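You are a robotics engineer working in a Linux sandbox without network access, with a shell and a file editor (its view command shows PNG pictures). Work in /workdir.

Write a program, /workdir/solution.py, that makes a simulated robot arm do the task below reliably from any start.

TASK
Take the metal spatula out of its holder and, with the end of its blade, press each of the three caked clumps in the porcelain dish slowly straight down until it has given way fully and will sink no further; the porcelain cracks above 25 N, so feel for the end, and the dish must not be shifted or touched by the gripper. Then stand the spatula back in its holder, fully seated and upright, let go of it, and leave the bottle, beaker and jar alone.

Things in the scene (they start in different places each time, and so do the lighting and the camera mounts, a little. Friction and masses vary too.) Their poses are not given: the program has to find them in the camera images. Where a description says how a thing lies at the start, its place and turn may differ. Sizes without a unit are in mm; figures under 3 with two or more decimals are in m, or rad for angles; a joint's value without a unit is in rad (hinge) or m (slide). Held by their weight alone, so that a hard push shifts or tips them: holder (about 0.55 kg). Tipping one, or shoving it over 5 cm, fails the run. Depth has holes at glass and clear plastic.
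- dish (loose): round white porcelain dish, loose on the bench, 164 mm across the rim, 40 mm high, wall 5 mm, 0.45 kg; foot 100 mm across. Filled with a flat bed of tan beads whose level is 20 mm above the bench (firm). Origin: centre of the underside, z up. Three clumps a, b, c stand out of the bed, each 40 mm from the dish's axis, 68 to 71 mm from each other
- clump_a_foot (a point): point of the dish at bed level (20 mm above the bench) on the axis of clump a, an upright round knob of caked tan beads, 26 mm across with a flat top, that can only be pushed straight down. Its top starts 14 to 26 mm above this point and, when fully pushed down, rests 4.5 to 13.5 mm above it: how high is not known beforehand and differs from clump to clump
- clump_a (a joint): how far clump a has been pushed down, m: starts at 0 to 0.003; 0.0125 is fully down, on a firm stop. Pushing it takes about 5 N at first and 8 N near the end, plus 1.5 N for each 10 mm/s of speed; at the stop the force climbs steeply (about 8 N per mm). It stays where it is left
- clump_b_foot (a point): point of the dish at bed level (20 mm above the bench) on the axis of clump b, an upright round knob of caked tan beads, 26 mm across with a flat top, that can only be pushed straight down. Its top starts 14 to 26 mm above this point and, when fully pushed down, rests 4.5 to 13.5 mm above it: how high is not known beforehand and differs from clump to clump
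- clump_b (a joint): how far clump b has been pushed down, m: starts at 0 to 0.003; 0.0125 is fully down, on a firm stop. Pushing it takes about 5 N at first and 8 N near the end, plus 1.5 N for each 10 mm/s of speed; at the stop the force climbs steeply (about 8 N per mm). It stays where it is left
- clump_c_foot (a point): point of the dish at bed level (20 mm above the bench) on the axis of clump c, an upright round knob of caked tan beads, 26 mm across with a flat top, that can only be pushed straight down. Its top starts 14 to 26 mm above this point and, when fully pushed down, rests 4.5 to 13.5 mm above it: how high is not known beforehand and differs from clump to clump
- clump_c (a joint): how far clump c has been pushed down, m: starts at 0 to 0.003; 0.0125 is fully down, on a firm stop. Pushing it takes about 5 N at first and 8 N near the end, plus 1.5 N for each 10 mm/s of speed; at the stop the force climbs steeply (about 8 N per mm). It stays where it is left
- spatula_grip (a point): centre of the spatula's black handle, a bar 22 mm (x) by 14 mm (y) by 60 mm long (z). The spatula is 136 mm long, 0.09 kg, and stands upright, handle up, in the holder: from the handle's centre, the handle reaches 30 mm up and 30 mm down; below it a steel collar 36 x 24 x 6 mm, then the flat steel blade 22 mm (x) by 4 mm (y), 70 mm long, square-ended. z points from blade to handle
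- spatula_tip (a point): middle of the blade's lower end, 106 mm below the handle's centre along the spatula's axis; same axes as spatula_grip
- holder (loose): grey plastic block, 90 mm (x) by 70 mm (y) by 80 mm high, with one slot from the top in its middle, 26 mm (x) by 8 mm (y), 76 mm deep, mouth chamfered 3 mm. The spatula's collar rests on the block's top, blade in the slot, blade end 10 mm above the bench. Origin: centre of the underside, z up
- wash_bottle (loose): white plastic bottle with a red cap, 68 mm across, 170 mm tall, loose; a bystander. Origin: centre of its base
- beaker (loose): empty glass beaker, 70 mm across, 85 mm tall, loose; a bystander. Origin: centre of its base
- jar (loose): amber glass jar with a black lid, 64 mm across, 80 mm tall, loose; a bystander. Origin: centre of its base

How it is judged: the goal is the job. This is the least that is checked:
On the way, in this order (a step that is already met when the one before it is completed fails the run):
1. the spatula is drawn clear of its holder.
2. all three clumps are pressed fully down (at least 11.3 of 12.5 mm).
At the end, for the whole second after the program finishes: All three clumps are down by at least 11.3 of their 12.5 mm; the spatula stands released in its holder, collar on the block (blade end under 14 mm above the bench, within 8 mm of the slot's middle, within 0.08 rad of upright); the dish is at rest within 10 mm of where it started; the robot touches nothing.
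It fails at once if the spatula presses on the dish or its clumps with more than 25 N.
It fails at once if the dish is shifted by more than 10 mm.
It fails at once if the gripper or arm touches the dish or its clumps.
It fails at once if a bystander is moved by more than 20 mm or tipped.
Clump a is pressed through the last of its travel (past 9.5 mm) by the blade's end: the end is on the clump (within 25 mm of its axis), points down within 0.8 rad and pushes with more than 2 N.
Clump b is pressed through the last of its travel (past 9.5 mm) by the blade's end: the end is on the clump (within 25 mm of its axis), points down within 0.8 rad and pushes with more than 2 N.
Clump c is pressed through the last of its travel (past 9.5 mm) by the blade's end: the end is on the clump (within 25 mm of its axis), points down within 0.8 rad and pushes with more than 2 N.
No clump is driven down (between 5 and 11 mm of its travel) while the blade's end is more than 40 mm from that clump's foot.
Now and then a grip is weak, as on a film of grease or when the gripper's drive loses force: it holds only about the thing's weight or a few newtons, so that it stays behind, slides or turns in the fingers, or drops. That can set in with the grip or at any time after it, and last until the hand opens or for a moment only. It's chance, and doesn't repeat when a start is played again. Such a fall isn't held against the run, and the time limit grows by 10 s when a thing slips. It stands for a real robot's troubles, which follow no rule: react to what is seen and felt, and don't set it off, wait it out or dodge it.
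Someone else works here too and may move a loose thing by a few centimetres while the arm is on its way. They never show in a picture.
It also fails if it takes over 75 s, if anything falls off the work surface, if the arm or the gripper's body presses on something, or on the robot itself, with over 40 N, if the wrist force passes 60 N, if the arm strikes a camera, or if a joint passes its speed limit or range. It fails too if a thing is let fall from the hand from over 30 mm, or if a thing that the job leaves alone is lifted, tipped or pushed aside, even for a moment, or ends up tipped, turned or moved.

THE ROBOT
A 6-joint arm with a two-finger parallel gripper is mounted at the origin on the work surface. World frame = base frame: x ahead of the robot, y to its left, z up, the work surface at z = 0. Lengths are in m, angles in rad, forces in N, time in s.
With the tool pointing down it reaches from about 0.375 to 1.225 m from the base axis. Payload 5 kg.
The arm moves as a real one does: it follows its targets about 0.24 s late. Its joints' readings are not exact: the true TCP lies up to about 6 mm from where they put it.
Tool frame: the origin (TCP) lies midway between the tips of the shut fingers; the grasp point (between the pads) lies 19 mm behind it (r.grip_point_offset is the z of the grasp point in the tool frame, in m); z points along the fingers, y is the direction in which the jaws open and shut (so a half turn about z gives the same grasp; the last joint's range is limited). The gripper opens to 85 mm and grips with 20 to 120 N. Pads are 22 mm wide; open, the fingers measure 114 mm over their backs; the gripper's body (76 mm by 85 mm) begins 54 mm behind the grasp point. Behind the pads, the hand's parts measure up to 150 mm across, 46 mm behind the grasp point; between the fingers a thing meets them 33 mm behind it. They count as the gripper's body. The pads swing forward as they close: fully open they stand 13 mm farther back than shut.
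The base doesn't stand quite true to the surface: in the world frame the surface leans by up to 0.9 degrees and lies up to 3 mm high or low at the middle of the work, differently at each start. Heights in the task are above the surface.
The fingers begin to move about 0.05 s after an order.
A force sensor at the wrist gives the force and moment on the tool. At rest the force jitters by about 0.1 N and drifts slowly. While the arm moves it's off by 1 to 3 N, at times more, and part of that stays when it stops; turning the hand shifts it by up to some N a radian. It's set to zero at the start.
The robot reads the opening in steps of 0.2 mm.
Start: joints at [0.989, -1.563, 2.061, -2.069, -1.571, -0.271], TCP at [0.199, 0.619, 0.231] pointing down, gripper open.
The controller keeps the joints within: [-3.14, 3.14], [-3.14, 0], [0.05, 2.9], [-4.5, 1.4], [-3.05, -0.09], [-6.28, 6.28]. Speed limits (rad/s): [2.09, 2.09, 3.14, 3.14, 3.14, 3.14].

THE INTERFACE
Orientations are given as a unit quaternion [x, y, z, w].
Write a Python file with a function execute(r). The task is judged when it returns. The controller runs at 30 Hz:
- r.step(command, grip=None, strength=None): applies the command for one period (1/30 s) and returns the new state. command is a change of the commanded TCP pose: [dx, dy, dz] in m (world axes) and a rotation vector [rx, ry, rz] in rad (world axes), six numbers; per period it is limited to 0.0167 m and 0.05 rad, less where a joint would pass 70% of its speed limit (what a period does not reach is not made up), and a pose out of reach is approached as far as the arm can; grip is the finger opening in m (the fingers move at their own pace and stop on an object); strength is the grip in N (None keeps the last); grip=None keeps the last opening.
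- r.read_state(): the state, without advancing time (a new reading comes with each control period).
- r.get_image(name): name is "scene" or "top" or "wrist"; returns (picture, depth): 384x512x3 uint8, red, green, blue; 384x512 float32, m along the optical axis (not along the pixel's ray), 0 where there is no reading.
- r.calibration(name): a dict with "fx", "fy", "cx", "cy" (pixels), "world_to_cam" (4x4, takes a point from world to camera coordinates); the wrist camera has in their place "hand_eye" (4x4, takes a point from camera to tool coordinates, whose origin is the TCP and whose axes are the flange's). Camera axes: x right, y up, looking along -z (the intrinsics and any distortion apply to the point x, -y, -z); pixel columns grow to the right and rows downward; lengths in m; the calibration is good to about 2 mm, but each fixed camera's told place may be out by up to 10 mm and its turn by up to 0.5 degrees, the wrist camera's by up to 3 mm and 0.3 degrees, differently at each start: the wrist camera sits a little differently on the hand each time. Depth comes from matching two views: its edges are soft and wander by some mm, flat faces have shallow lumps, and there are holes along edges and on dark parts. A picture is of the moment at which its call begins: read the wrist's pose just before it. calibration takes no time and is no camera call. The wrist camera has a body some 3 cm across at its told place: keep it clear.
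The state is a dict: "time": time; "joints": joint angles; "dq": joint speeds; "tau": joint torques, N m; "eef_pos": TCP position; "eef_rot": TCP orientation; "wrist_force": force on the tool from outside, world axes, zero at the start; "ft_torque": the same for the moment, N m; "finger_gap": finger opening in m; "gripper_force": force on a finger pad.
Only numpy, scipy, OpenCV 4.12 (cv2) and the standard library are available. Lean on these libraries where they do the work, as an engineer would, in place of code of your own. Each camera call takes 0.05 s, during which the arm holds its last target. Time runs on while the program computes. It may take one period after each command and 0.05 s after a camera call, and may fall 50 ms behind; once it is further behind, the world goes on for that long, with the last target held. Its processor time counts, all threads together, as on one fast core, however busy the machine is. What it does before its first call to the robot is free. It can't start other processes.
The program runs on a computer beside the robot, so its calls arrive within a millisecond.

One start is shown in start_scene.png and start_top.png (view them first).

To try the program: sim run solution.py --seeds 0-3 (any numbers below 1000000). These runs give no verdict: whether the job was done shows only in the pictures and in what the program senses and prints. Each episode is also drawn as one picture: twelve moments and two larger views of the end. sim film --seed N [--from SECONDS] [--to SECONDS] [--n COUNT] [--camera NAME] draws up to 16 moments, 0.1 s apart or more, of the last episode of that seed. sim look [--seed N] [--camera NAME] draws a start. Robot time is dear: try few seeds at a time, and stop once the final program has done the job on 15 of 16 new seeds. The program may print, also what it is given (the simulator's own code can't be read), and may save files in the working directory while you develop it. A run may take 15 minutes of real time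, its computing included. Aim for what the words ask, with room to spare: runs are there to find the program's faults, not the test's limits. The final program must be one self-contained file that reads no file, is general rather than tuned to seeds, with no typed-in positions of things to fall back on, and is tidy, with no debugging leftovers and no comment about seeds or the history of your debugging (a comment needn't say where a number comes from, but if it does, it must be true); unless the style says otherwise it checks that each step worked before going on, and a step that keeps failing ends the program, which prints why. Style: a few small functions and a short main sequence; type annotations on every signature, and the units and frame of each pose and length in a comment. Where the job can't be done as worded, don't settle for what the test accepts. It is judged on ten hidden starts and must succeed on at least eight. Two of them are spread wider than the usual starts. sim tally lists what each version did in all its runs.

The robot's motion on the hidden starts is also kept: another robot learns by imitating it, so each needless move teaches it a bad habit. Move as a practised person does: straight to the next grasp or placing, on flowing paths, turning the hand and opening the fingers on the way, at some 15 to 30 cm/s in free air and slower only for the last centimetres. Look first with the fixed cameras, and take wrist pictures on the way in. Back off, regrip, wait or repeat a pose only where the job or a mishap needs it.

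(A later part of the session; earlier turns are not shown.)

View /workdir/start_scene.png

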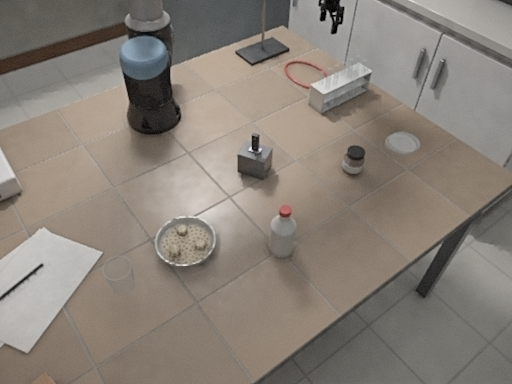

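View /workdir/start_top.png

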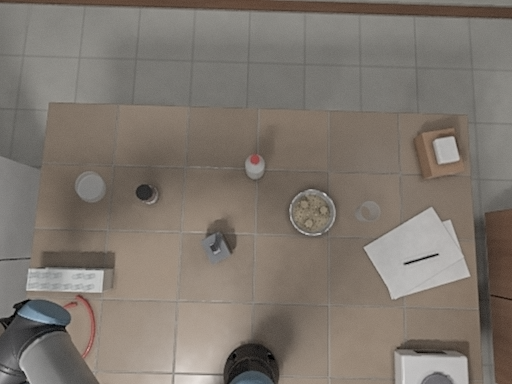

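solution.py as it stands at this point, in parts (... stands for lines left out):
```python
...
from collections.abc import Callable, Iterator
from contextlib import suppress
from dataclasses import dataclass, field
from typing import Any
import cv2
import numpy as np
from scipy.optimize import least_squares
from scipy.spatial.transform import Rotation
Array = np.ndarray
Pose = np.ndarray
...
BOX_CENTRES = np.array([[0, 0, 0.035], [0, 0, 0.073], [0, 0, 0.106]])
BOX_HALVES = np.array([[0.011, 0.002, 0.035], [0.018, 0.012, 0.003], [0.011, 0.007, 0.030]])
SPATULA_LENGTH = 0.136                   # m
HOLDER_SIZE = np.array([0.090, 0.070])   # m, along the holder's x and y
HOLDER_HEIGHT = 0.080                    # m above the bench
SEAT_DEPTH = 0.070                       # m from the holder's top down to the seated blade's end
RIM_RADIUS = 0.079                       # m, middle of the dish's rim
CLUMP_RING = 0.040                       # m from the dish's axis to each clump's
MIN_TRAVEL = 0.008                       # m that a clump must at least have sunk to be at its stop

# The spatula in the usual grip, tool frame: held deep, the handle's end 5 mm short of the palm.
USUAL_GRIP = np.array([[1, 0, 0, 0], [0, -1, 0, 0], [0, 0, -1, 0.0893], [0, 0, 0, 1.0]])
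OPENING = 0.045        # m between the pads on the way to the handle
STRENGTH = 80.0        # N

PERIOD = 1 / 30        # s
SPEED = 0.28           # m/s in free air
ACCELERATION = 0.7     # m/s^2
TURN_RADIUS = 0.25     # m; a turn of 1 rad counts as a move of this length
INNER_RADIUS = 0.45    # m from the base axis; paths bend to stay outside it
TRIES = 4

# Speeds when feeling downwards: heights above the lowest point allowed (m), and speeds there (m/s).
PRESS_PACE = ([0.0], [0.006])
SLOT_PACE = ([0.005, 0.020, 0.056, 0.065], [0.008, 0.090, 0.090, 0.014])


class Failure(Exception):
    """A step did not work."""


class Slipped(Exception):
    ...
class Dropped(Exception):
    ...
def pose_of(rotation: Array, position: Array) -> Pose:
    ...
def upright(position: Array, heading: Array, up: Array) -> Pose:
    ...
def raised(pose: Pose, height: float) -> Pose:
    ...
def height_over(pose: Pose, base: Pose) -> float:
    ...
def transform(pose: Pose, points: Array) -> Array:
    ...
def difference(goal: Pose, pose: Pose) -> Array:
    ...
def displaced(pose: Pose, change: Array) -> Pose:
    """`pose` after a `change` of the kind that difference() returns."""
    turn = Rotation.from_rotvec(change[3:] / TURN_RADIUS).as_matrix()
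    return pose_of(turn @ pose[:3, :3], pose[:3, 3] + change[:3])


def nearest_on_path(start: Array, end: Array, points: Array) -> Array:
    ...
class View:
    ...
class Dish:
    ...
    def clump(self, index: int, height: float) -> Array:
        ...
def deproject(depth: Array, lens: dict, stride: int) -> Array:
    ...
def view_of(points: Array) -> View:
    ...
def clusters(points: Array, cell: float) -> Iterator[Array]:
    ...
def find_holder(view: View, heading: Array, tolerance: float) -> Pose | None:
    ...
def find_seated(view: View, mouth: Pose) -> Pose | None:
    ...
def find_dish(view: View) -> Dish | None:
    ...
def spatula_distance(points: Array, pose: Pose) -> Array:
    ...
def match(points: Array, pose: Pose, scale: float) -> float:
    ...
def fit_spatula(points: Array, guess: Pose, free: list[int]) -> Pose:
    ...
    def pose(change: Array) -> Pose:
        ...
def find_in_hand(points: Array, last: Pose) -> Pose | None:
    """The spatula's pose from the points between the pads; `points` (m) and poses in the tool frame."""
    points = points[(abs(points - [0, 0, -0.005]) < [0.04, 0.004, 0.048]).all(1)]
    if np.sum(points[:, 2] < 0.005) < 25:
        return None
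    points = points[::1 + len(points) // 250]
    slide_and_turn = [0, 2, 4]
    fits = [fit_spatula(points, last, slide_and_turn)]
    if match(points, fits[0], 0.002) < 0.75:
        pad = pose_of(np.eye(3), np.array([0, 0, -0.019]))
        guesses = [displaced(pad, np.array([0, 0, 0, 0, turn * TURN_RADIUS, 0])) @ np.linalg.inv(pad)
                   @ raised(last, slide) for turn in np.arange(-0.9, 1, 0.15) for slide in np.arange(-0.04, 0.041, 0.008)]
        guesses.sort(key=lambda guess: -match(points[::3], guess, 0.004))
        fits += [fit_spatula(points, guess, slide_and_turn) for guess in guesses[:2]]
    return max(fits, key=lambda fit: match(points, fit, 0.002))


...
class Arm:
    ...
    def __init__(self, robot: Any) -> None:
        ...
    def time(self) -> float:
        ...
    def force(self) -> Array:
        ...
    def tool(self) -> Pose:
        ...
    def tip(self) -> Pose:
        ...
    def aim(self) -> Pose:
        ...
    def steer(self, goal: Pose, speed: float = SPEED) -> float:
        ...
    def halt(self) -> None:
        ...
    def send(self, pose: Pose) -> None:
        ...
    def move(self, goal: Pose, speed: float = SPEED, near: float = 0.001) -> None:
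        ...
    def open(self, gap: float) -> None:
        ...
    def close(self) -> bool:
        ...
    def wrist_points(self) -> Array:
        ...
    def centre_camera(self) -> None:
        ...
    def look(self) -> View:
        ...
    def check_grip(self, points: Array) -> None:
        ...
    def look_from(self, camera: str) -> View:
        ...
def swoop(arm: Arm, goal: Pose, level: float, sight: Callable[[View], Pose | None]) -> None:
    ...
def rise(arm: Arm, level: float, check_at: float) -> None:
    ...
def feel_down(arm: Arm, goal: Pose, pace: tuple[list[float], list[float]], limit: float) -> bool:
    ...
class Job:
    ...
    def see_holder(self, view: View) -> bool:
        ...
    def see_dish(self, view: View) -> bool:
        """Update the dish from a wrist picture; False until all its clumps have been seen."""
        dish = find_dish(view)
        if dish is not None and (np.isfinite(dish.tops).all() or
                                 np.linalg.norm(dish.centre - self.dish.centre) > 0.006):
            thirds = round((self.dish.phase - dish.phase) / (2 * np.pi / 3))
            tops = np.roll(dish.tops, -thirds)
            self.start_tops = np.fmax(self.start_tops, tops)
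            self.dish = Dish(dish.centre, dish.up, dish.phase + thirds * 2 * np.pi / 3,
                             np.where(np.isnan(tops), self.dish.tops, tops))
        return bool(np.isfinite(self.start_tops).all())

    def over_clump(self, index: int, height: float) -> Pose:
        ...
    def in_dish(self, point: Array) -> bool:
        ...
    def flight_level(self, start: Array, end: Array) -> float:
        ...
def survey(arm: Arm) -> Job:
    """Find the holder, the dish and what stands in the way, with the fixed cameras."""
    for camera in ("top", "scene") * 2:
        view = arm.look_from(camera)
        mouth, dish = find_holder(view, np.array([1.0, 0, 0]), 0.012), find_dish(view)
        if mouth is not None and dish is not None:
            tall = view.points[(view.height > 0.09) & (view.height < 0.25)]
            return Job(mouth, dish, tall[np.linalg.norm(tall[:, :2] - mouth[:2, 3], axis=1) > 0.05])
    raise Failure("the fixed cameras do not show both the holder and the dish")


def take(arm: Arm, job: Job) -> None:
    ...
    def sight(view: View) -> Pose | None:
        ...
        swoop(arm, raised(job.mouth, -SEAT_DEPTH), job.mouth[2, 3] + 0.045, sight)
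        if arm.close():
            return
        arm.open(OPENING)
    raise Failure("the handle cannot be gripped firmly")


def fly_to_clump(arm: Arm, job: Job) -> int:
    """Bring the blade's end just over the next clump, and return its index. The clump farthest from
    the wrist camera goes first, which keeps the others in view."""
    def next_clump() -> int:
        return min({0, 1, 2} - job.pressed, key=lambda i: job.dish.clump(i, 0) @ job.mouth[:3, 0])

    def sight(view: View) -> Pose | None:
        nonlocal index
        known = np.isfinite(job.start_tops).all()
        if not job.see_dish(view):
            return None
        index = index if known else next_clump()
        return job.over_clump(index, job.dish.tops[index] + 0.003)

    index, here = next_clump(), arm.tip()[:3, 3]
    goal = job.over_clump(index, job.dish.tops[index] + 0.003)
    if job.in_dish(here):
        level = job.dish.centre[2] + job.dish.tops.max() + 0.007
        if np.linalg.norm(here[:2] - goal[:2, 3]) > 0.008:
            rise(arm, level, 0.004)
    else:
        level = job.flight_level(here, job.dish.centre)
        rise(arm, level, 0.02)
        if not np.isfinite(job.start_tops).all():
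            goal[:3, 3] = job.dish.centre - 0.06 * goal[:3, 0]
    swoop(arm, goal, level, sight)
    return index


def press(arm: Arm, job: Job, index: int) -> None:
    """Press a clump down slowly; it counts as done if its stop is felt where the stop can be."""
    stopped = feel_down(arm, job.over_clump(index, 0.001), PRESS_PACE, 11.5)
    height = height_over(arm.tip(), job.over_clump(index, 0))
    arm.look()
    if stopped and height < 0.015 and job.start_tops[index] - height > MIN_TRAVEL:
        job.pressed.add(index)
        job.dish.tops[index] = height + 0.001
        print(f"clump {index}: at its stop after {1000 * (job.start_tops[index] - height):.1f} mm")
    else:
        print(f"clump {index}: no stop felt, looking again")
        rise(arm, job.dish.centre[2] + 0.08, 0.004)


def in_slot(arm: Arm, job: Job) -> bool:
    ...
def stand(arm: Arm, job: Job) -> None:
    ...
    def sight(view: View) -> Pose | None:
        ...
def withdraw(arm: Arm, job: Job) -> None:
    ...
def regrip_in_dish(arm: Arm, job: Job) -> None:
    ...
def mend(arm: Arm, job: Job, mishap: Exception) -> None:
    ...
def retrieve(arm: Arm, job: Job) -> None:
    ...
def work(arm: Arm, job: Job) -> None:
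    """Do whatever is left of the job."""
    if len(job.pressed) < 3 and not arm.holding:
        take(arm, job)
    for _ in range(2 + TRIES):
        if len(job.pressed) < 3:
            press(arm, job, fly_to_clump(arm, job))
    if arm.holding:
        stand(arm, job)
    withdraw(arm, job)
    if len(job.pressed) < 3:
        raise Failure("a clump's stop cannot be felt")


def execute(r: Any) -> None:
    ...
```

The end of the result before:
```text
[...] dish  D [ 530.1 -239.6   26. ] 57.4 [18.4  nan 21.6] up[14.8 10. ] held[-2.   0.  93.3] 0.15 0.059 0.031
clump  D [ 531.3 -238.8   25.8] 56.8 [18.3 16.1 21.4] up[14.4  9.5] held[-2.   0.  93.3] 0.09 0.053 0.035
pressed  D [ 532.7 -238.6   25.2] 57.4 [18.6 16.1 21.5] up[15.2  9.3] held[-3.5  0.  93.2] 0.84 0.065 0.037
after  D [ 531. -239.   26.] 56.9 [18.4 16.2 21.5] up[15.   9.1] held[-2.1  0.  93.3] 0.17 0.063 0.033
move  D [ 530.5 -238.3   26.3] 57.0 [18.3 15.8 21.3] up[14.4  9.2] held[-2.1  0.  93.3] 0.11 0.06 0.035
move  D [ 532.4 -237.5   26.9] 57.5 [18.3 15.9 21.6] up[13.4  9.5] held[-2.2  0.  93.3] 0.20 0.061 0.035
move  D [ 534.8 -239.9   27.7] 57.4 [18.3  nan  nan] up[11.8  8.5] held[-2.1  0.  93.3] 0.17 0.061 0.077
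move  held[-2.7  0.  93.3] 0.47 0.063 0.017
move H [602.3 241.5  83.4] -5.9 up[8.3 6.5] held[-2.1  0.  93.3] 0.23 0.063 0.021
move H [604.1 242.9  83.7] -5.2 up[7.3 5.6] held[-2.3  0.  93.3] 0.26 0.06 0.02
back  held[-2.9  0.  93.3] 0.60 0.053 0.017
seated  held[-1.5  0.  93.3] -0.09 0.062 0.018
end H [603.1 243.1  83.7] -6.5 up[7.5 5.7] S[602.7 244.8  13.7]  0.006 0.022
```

```bash
cd /workdir; cat > off2.py <<'E'
import pickle,glob,time,numpy as np
from solution import *
np.set_printoptions(precision=2,suppress=True,linewidth=200)
log,pics,wc=pickle.load(open(sorted(glob.glob('data/e*'))[-1],'rb'))
he=wc['hand_eye'].copy();he[1,3]+=.0021
for tag,s,im,d in pics:
    if s['finger_gap']>.02: continue
    P=transform(he,deproject(d,wc,2))
    p=P[(abs(P - [0, 0, -0.005]) < [0.04, 0.004, 0.048]).all(1)];n=len(p)
    t=time.process_time();p=p[::1+len(p)//500];h=fit_spatula(p,USUAL_GRIP,[0,2,4]);t=time.process_time()-t
    q=p[abs(spatula_distance(p,h))<.002];h2=fit_spatula(q,h,[0,2,4])
    bad=p[abs(spatula_distance(p,h))>.003]
    print(tag,n,h[:3,3]*1e3,h2[:3,3]*1e3,round(match(p,h,.002),2),round(t,3),len(bad),np.median(bad,0)*1e3)
E
OMP_NUM_THREADS=1 python3 off2.py
```

```text
grip 1266 [-0.63  0.   93.42] [-1.75  0.   93.4 ] 0.77 0.022 80 [29.84  0.12 23.35]
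lift 984 [-1.99  0.   93.29] [-2.08  0.   93.29] 0.95 0.021 2 [-1.83  1.74 -1.9 ]
move 980 [-2.41  0.   93.29] [-2.42  0.   93.29] 0.95 0.027 1 [13.65 -1.59 27.6 ]
move 994 [-2.32  0.   93.31] [-2.42  0.   93.31] 0.94 0.021 3 [-22.07  -0.51 -23.88]
move 958 [-1.86  0.   93.3 ] [-1.87  0.   93.29] 0.95 0.022 2 [13.39 -0.68 28.45]
move 960 [-1.92  0.   93.27] [-1.95  0.   93.27] 0.94 0.024 2 [-2.42 -2.03 -0.54]
move 923 [-1.99  0.   93.3 ] [-2.1  0.  93.3] 0.94 0.021 3 [13.03 -0.81 28.67]
move 971 [-2.22  0.   93.25] [-2.26  0.   93.24] 0.95 0.026 1 [13.1   2.82 29.39]
dish 961 [-2.23  0.   93.27] [-2.34  0.   93.27] 0.95 0.021 3 [12.26  0.52 32.13]
clump 916 [-2.08  0.   93.26] [-2.14  0.   93.25] 0.95 0.021 2 [-1.79  1.53 -2.53]
pressed 907 [-3.38  0.   93.27] [-3.4   0.   93.26] 0.95 0.026 5 [13.55  0.93 27.31]
after 954 [-2.44  0.   93.3 ] [-2.49  0.   93.3 ] 0.95 0.025 1 [12.37 -2.29 31.78]
move 977 [-2.35  0.   93.33] [-2.41  0.   93.32] 0.94 0.025 4 [-20.26   0.4  -23.29]
move 942 [-2.42  0.   93.32] [-2.45  0.   93.31] 0.95 0.024 1 [12.13  0.53 35.65]
move 966 [-2.2   0.   93.33] [-2.24  0.   93.32] 0.95 0.023 2 [12.65  0.32 30.88]
move 961 [-2.83  0.   93.32] [-2.85  0.   93.32] 0.95 0.023 1 [-21.69   1.11 -28.39]
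move 991 [-2.34  0.   93.37] [-2.39  0.   93.37] 0.94 0.025 5 [-17.8   -1.16 -27.59]
move 991 [-2.43  0.   93.29] [-2.49  0.   93.29] 0.94 0.025 2 [12.71  2.09 32.21]
back 968 [-2.67  0.   93.29] [-2.74  0.   93.29] 0.94 0.023 2 [-8.42 -1.96  5.26]
seated 1246 [-1.46  0.   93.32] [-2.35  0.   93.29] 0.76 0.019 81 [30.14  0.49 23.73]
```

```bash
cd /workdir; python3 - <<'E'
s=open('solution.py').read()
s=s.replace("turn = Rotation.from_rotvec(change[3:] / TURN_RADIUS).as_matrix()","turn = cv2.Rodrigues(change[3:] / TURN_RADIUS)[0]")
s=s.replace('''    return max(fits, key=lambda fit: match(points, fit, 0.002))
''','''    best = max(fits, key=lambda fit: match(points, fit, 0.002))
    on_spatula = points[abs(spatula_distance(points, best)) < 0.002]
    return fit_spatula(on_spatula, best, slide_and_turn) if len(on_spatula) >= 20 else None
''').replace("> 0.0025:","> 0.003:")
open('solution.py','w').write(s)
E
cat > mk.py <<'E'
# builds dev.py = solution + logging proxy (+ optional hook file)
import sys
s=open('solution.py').read()+'''
import pickle,time as _t
_exec=execute
HOOK=None
class Proxy:
    def __init__(s,r): s.r=r;s.log=[];s.pics=[];s.grip_point_offset=r.grip_point_offset
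    def step(s,c,grip=None,strength=None):
        if HOOK: c,grip,strength=HOOK(s,c,grip,strength)
        st=s.r.step(c,grip=grip,strength=strength);s.log.append((np.array(c),grip,st));return st
    def read_state(s): return s.r.read_state()
    def calibration(s,n): return s.r.calibration(n)
    def get_image(s,n):
        st=s.r.read_state();im=s.r.get_image(n);s.pics.append((n,st,im[0],im[1]));return im
def execute(r):
    p=Proxy(r)
    try:_exec(p)
    finally:
        f=f'data/r{_t.time_ns()}.pk';print(f)
        pickle.dump((p.log,p.pics,{n:r.calibration(n) for n in('top','scene','wrist')}),open(f,'wb'))
'''
if len(sys.argv)>1:s+=open(sys.argv[1]).read()
open('dev.py','w').write(s)
E
cat > pl.py <<'E'
import pickle,sys,glob,cv2,numpy as np
f=sys.argv[1] if len(sys.argv)>1 else sorted(glob.glob('data/r*'))[-1]
log,pics,cal=pickle.load(open(f,'rb'))
t=np.array([l[2]['time'] for l in log]);g=lambda k:np.array([l[2][k] for l in log])
p=g('eef_pos');v=np.linalg.norm(np.diff(p,axis=0),axis=1)/np.maximum(np.diff(t),1e-3);v=np.r_[0,v]
W=1800;rows=[]
def panel(ys,lo,hi,name,step):
    im=np.full((230,W,3),255,'u1');X=lambda x:(x/t[-1]*(W-10)).astype(int);Y=lambda y:(220-(y-lo)/(hi-lo)*210).astype(int)
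    for s in np.arange(0,t[-1]):x=int(X(s));cv2.line(im,(x,0),(x,230),(225,)*3);cv2.putText(im,f'{s:.0f}',(x,228),0,.35,(0,0,0))
    for y in np.arange(np.ceil(lo/step)*step,hi+1e-9,step):cv2.line(im,(0,int(Y(y))),(W,int(Y(y))),(225,)*3);cv2.putText(im,f'{y:.3g}',(0,int(Y(y))),0,.35,(0,0,0))
    for y,c in zip(ys,[(0,0,220),(0,160,0),(220,0,0)]):cv2.polylines(im,[np.c_[X(t),Y(y)]],False,c,1,16)
    for q in pics:x=int(X(np.float64(q[1]['time'])));cv2.line(im,(x,0),(x,8),(0,0,0))
    cv2.putText(im,name,(50,25),0,.6,(0,0,0));rows.append(im)
panel([p[:,2]],0.08 if p[:,2].min()>.08 else 0,.3,'z',.02);panel([p[:,0],p[:,1]],-.4,.8,'xy',.1);panel([v],0,.35,'speed',.05);panel(g('wrist_force').T,-5,25,'F',5);panel([g('finger_gap')*1e3,g('gripper_force')],0,100,'gap,gf',20)
cv2.imwrite('m.png',np.vstack(rows));print('gaps',np.round(np.sort(np.diff(t))[::-1][:40],2))
E
python3 mk.py; sim run dev.py --seeds 1; python3 pl.py
```

View /workdir/m.png

```text
seed 1: ran (29.07 s)
  peaks (forces smoothed over 0.04 s; joint_speed as a share of its limit): {'wrist_N': 14.72, 'joint_speed': 0.27}
  printed:
    clump 1: at its stop after 12.7 mm
    clump 0: at its stop after 12.4 mm
    clump 2: at its stop after 14.5 mm
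    done after 27.7 s
    data/r1799218275131134363.pk
seed 1 drawn, picture: /workdir/pics/film_8_1.png
1 run
gaps [0.08 0.08 0.08 0.08 0.08 0.08 0.08 0.08 0.08 0.08 0.08 0.08 0.08 0.08
 0.08 0.08 0.08 0.08 0.08 0.08 0.08 0.08 0.08 0.08 0.08 0.08 0.08 0.08
 0.08 0.03 0.03 0.03 0.03 0.03 0.03 0.03 0.03 0.03 0.03 0.03]
```

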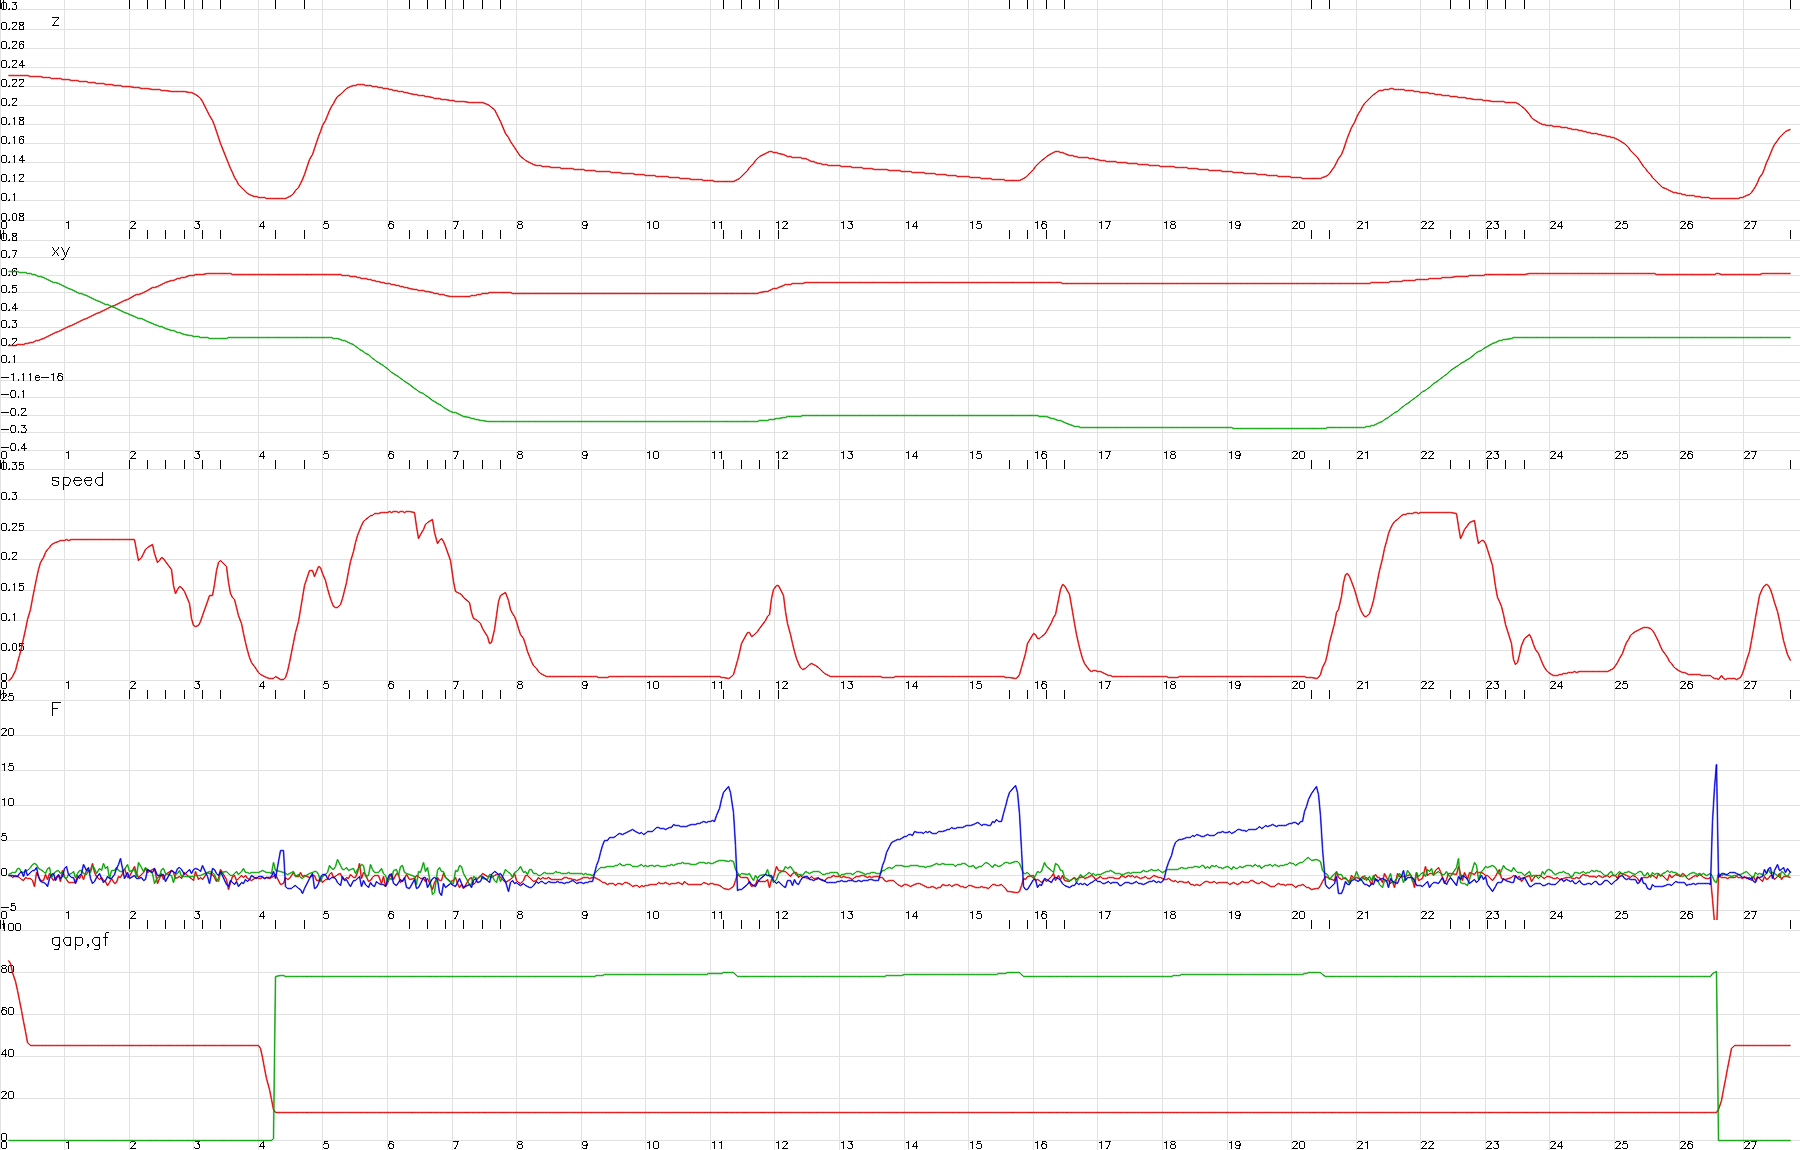

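```bash
cd /workdir; python3 - <<'E'
s=open('solution.py').read()
def rep(a,b):
    global s
    assert a in s,a
    s=s.replace(a,b)
rep('''False until all its clumps have been seen."""
        dish = find_dish(view)
        if dish is not None and (np.isfinite(dish.tops).all() or
                                 np.linalg.norm(dish.centre - self.dish.centre) > 0.006):
''','''False until the wrist camera has seen it.
        With a clump hidden, a picture only counts if it brings news."""
        dish = find_dish(view)
        news = dish is not None and (np.isnan(self.start_tops).any() or
                                     np.linalg.norm(dish.centre - self.dish.centre) > 0.006)
        if dish is not None and np.isfinite(dish.tops).sum() >= (2 if news else 3):
''')
rep("return bool(np.isfinite(self.start_tops).all())","return bool(np.isfinite(self.start_tops).any())")
rep('''            tall = view''','''            dish.tops = np.full(3, HIGHEST_CLUMP)
            tall = view''')
rep("MIN_TRAVEL = 0.008 ","HIGHEST_CLUMP = 0.026                    # m above the bed, assumed until the wrist camera has measured\nMIN_TRAVEL = 0.008 ")
a=s.index('def fly_to_clump');b=s.index('def press(')
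s=s[:a]+'''def fly_to_clump(arm: Arm, job: Job, index: int) -> None:
    """Bring the blade's end just over a clump."""
    def goal() -> Pose:
        return job.over_clump(index, job.dish.tops[index] + 0.0025)

    here = arm.tip()[:3, 3]
    if not job.in_dish(here):
        level = job.flight_level(here, job.dish.centre)
        rise(arm, level, 0.02)
    else:
        level = job.dish.centre[2] + job.dish.tops.max() + 0.007
        if np.linalg.norm(here[:2] - goal()[:2, 3]) > 0.008:
            rise(arm, level, 0.004)
    swoop(arm, goal(), level, lambda view: goal() if job.see_dish(view) else None)


'''+s[b:]
rep('''            press(arm, job, fly_to_clump(arm, job))
''','''            # The clump farthest from the wrist camera goes first, which keeps the others in view.
            index = min({0, 1, 2} - job.pressed, key=lambda i: job.dish.clump(i, 0) @ job.mouth[:3, 0])
            fly_to_clump(arm, job, index)
            press(arm, job, index)
''')
rep("PRESS_PACE, 11.5)","PRESS_PACE, 12.5)")
rep('''    if stopped and height < 0.015 and job.start_tops[index] - height > MIN_TRAVEL:''','''    travel = np.nan_to_num(job.start_tops[index], nan=HIGHEST_CLUMP) - height
    if stopped and height < 0.015 and travel > MIN_TRAVEL:''')
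rep('''at its stop after {1000 * (job.start_tops[index] - height):.1f} mm")''','''at its stop, {1000 * travel:.1f} mm down and {1000 * height:.1f} mm above the bed")''')
rep("[0.008, 0.090, 0.090, 0.014]","[0.006, 0.090, 0.090, 0.014]")
open('solution.py','w').write(s)
E
python3 mk.py; sim run dev.py --seeds 10-17
```

```text
seed 10: ran (31.6 s, 0.1 s of it while the program computed)
  peaks (forces smoothed over 0.04 s; joint_speed as a share of its limit): {'wrist_N': 14.38, 'joint_speed': 0.31}
  printed:
    clump 2: at its stop, 14.0 mm down and 6.4 mm above the bed
    clump 0: at its stop, 14.6 mm down and 3.8 mm above the bed
    clump 1: at its stop, 12.2 mm down and 3.9 mm above the bed
    done after 30.1 s
    data/r1799218439714592030.pk
seed 11: ran (28.1 s)
  peaks (forces smoothed over 0.04 s; joint_speed as a share of its limit): {'wrist_N': 14.18, 'joint_speed': 0.27}
  printed:
    clump 1: at its stop, 13.5 mm down and 3.7 mm above the bed
    clump 2: at its stop, 13.9 mm down and 8.7 mm above the bed
    clump 0: at its stop, 13.6 mm down and 6.6 mm above the bed
    done after 26.8 s
    data/r1799218443181188004.pk
seed 12: ran (27.85 s, 0.05 s of it while the program computed)
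  peaks (forces smoothed over 0.04 s; joint_speed as a share of its limit): {'wrist_N': 19.35, 'joint_speed': 0.27}
  printed:
    clump 2: at its stop, 12.7 mm down and 9.7 mm above the bed
    clump 1: at its stop, 14.9 mm down and 9.3 mm above the bed
    clump 0: at its stop, 12.7 mm down and 6.9 mm above the bed
    done after 26.4 s
    data/r1799218420252525546.pk
seed 13: ran (6.82 s)
  peaks (forces smoothed over 0.04 s; joint_speed as a share of its limit): {'wrist_N': 4.63, 'joint_speed': 0.21}
  printed:
    5.3 s: spatula slipped
    5.5 s: spatula dropped
    stopped after 5.5 s: dropped
    data/r1799218400439712386.pk
seed 14: stopped at 55.85 s: the program stopped with an error, or used up its computing time (55.85 s)
  peaks (forces smoothed over 0.04 s; joint_speed as a share of its limit): {'wrist_N': 12.48, 'joint_speed': 0.25}
  printed:
    Traceback (most recent call last):
      File "/workdir/dev.py", line 685, in execute
        pickle.dump((p.log,p.pics,{n:r.calibration(n) for n in('top','scene','wrist')}),open(f,'wb'))
        ~~~~~~~~~~~^^^^^^^^^^^^^^^^^^^^^^^^^^^^^^^^^^^^^^^^^^^^^^^^^^^^^^^^^^^^^^^^^^^^^^^^^^^^^^^^^^
    OSError: [Errno 27] File too large
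    clump 2: no stop felt, looking again
    clump 2: no stop felt, looking again
    clump 2: no stop felt, looking again
    clump 2: no stop felt, looking again
    clump 2: no stop felt, looking again
    clump 2: no stop felt, looking again
    stopped after 55.8 s: a clump's stop cannot be felt
    data/r1799218586971650341.pk
seed 15: ran (28.82 s, 0.07 s of it while the program computed)
  peaks (forces smoothed over 0.04 s; joint_speed as a share of its limit): {'wrist_N': 14.82, 'joint_speed': 0.29}
  printed:
    clump 1: at its stop, 12.1 mm down and 4.9 mm above the bed
    clump 2: at its stop, 12.8 mm down and 6.7 mm above the bed
    clump 0: at its stop, 13.5 mm down and 8.8 mm above the bed
    done after 27.4 s
    data/r1799218533044821939.pk
seed 16: ran (27.87 s)
  peaks (forces smoothed over 0.04 s; joint_speed as a share of its limit): {'wrist_N': 13.9, 'joint_speed': 0.24}
  printed:
    clump 2: at its stop, 14.9 mm down and 5.1 mm above the bed
    clump 1: at its stop, 13.2 mm down and 9.0 mm above the bed
    clump 0: at its stop, 13.7 mm down and 4.8 mm above the bed
    done after 26.5 s
    data/r1799218536813656910.pk
seed 17: ran (28.75 s)
  peaks (forces smoothed over 0.04 s; joint_speed as a share of its limit): {'wrist_N': 14.73, 'joint_speed': 0.3}
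  printed:
    clump 1: at its stop, 14.1 mm down and 4.7 mm above the bed
    clump 2: at its stop, 12.9 mm down and 2.6 mm above the bed
    clump 0: at its stop, 13.9 mm down and 8.3 mm above the bed
    done after 27.4 s
    data/r1799218545856777974.pk
seed 10 drawn, picture: /workdir/pics/film_16_10.png
seed 11 drawn, picture: /workdir/pics/film_16_11.png
seed 12 drawn, picture: /workdir/pics/film_16_12.png
seed 13 drawn, picture: /workdir/pics/film_16_13.png
seed 14 drawn, picture: /workdir/pics/film_16_14.png
seed 15 drawn, picture: /workdir/pics/film_16_15.png
seed 16 drawn, picture: /workdir/pics/film_16_16.png
seed 17 drawn, picture: /workdir/pics/film_16_17.png
8 run
```

View /workdir/pics/film_16_14.png

```bash
cd /workdir; ls -la data; python3 - <<'E'
import pickle,pickletools,io,numpy as np
class U(pickle._Unpickler):pass
u=U(open('data/r1799218586971650341.pk','rb'))
try:u.load()
except Exception as e:print(repr(e)[:80])
st=[x for m in u.metastack+[u.stack] for x in m]
log=st[0];pics=[x for x in st if isinstance(x,tuple) and len(x)==4 and x[0] in('top','wrist')]
print(len(log),len(pics))
pickle.dump((log,pics[:30],pickle.load(open('data/r1799218545856777974.pk','rb'))[2]),open('data/s14.pk','wb'))
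E
python3 pl.py data/s14.pk; cp m.png m2.png; python3 pl.py data/r1799218400439712386.pk
python3 - <<'E'
import pickle,cv2,numpy as np
log,pics,c=pickle.load(open('/workdir/data/r1799218400439712386.pk','rb'))
print([round(p[1]['time'],2) for p in pics])
for l in log[-40:]:s=l[2];print(round(s['time'],2),s['eef_pos'].round(4),s['finger_gap'],round(s['gripper_force'],1),s['wrist_force'].round(1))
cv2.imwrite('/workdir/m.png',np.hstack([p[2][...,::-1] for p in pics[-3:]]))
E
```

View /workdir/m2.png

View /workdir/m.png

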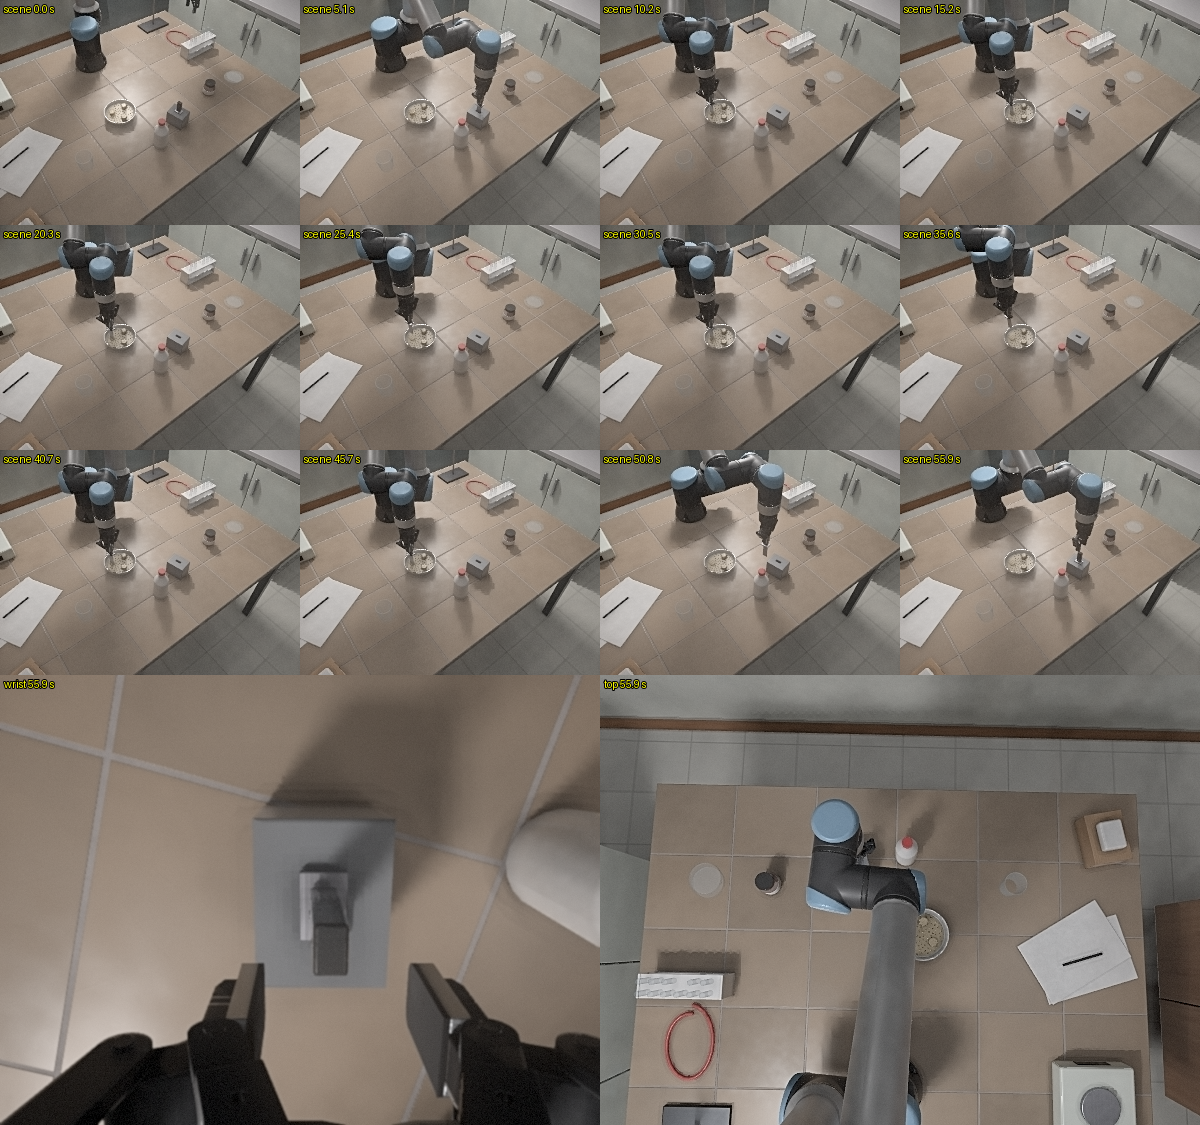

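```text
total 465972
drwxr-xr-x 2 agent agent     4096 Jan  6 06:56 .
drwxr-xr-x 4 agent agent     4096 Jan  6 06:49 ..
-rw-r--r-- 1 agent agent 41789299 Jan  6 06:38 e1799217499672930276.pk
-rw-r--r-- 1 agent agent  5507098 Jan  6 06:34 g1799217281392417365.pk
-rw-r--r-- 1 agent agent  5507098 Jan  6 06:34 g1799217281674640365.pk
-rw-r--r-- 1 agent agent  5507098 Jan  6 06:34 g1799217281963794623.pk
-rw-r--r-- 1 agent agent  5507098 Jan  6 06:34 g1799217283496021110.pk
-rw-r--r-- 1 agent agent  5507098 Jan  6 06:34 g1799217294021960084.pk
-rw-r--r-- 1 agent agent  5507098 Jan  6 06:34 g1799217294146858521.pk
-rw-r--r-- 1 agent agent 44530420 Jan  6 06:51 r1799218275131134363.pk
-rw-r--r-- 1 agent agent 15235705 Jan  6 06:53 r1799218400439712386.pk
-rw-r--r-- 1 agent agent 44507687 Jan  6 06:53 r1799218420252525546.pk
-rw-r--r-- 1 agent agent 52829930 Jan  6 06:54 r1799218439714592030.pk
-rw-r--r-- 1 agent agent 44513069 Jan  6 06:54 r1799218443181188004.pk
-rw-r--r-- 1 agent agent 43148763 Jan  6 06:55 r1799218533044821939.pk
-rw-r--r-- 1 agent agent 44508883 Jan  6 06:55 r1799218536813656910.pk
-rw-r--r-- 1 agent agent 45900715 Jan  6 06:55 r1799218545856777974.pk
-rw-r--r-- 1 agent agent 67108864 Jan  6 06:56 r1799218586971650341.pk
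EOFError()
1593 48
gaps [0.08 0.08 0.08 0.08 0.08 0.08 0.08 0.08 0.08 0.08 0.08 0.08 0.08 0.08
 0.08 0.08 0.08 0.08 0.08 0.08 0.08 0.08 0.08 0.08 0.08 0.08 0.08 0.08
 0.08 0.08 0.08 0.08 0.08 0.08 0.08 0.08 0.08 0.08 0.08 0.08]
gaps [0.08 0.08 0.08 0.08 0.08 0.08 0.08 0.08 0.08 0.03 0.03 0.03 0.03 0.03
 0.03 0.03 0.03 0.03 0.03 0.03 0.03 0.03 0.03 0.03 0.03 0.03 0.03 0.03
 0.03 0.03 0.03 0.03 0.03 0.03 0.03 0.03 0.03 0.03 0.03 0.03]
[0.0, 0.05, 2.6, 2.88, 3.17, 3.45, 3.73, 4.02, 4.3, 4.88, 5.33]
4.02 [0.5953 0.0906 0.1569] 0.045059 0.0 [ 0.5 -0.2 -0.8]
4.1 [0.5937 0.0922 0.1432] 0.045059 0.0 [ 0.5  0.4 -1.2]
4.13 [0.5932 0.0927 0.1387] 0.045059 0.0 [ 1.   0.  -1.5]
4.17 [0.5927 0.0932 0.1347] 0.045059 0.0 [ 1.   1.1 -0.3]
4.2 [0.5925 0.0936 0.1308] 0.045059 0.0 [ 0.4  0.9 -0.5]
4.23 [0.5923 0.094  0.1269] 0.045059 0.0 [0.5 0.8 0.1]
4.27 [0.5921 0.0943 0.1231] 0.045059 0.0 [ 0.5 -0.1 -0.5]
4.3 [0.5919 0.0945 0.1196] 0.045059 0.0 [ 0.7  0.1 -0.5]
4.38 [0.5915 0.0949 0.1128] 0.045059 0.0 [ 0.7  0.4 -0.7]
4.42 [0.5914 0.095  0.1108] 0.045059 0.0 [ 0.8 -0.3  0. ]
4.45 [0.5913 0.0951 0.1093] 0.045059 0.0 [ 0.4 -0.5  0. ]
4.48 [0.5913 0.0953 0.108 ] 0.045059 0.0 [ 0.4  0.1 -0.2]
4.52 [0.5912 0.0955 0.107 ] 0.045059 0.0 [ 0.7  0.5 -0.1]
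4.55 [0.5912 0.0956 0.1063] 0.045059 0.0 [0.6 0.3 0.2]
4.58 [0.5911 0.0957 0.1057] 0.045059 0.0 [0.5 0.3 0.2]
4.62 [0.5911 0.0959 0.1052] 0.045059 0.0 [ 0.5  0.5 -0.2]
4.65 [0.5911 0.0959 0.1049] 0.043646 0.0 [ 0.5  0.4 -0.2]
4.68 [0.5911 0.096  0.1046] 0.039092999999999996 0.0 [ 0.4  0.7 -0.3]
4.72 [0.5911 0.0961 0.1044] 0.034226 0.0 [ 0.3  0.3 -0.2]
4.75 [0.5911 0.0961 0.1043] 0.029202 0.0 [ 0.3  0.4 -0.3]
4.78 [0.5911 0.0961 0.1042] 0.024177999999999998 0.0 [ 0.4  0.4 -0.2]
4.82 [0.5911 0.0962 0.1041] 0.019154 0.0 [ 0.5  0.3 -0. ]
4.85 [0.5911 0.0962 0.104 ] 0.014287 0.0 [ 0.6  0.6 -0. ]
4.88 [0.5913 0.0962 0.1042] 0.013188 77.8 [ 1.3  0.3 -0.6]
4.97 [0.5913 0.0962 0.1042] 0.013188 78.0 [-0.3  0.1  4.4]
5.0 [0.5913 0.0962 0.1042] 0.013188 78.0 [-0.3  0.2  4.4]
5.03 [0.5912 0.0962 0.1043] 0.013188 77.8 [ 0.6  0.3 -1.3]
5.07 [0.591  0.0962 0.1047] 0.013188 77.8 [ 0.4  0.3 -1.6]
5.1 [0.5909 0.0963 0.1057] 0.013188 77.8 [ 0.7 -0.1 -1.5]
5.13 [0.5909 0.0963 0.1072] 0.013502 42.2 [ 0.8  0.3 -1.4]
5.17 [0.5909 0.0963 0.1093] 0.013816 13.4 [ 1.3  0.7 -0.9]
5.2 [0.5909 0.0963 0.112 ] 0.013973 4.9 [ 0.9  0.8 -1.2]
5.23 [0.5909 0.0963 0.1153] 0.013973 3.3 [ 0.5  0.8 -1.2]
5.27 [0.591  0.0964 0.1192] 0.013973 2.5 [ 0.8  1.  -0.9]
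5.3 [0.591  0.0964 0.1238] 0.013973 2.1 [ 0.8  0.9 -1.4]
5.33 [0.5911 0.0964 0.129 ] 0.013973 1.7 [ 0.7 -0.3 -0.6]
5.42 [0.5914 0.0965 0.1442] 0.013973 2.1 [ 0.2  0.1 -0.8]
5.45 [0.5916 0.0966 0.1502] 0.013345 0.0 [-0.   1.3  1.2]
5.48 [0.5917 0.0966 0.1558] 0.008007 0.0 [ 0.1  0.9 -0.6]
5.52 [0.5917 0.0966 0.1615] 0.002669 0.0 [0.8 0.4 0.5]
```

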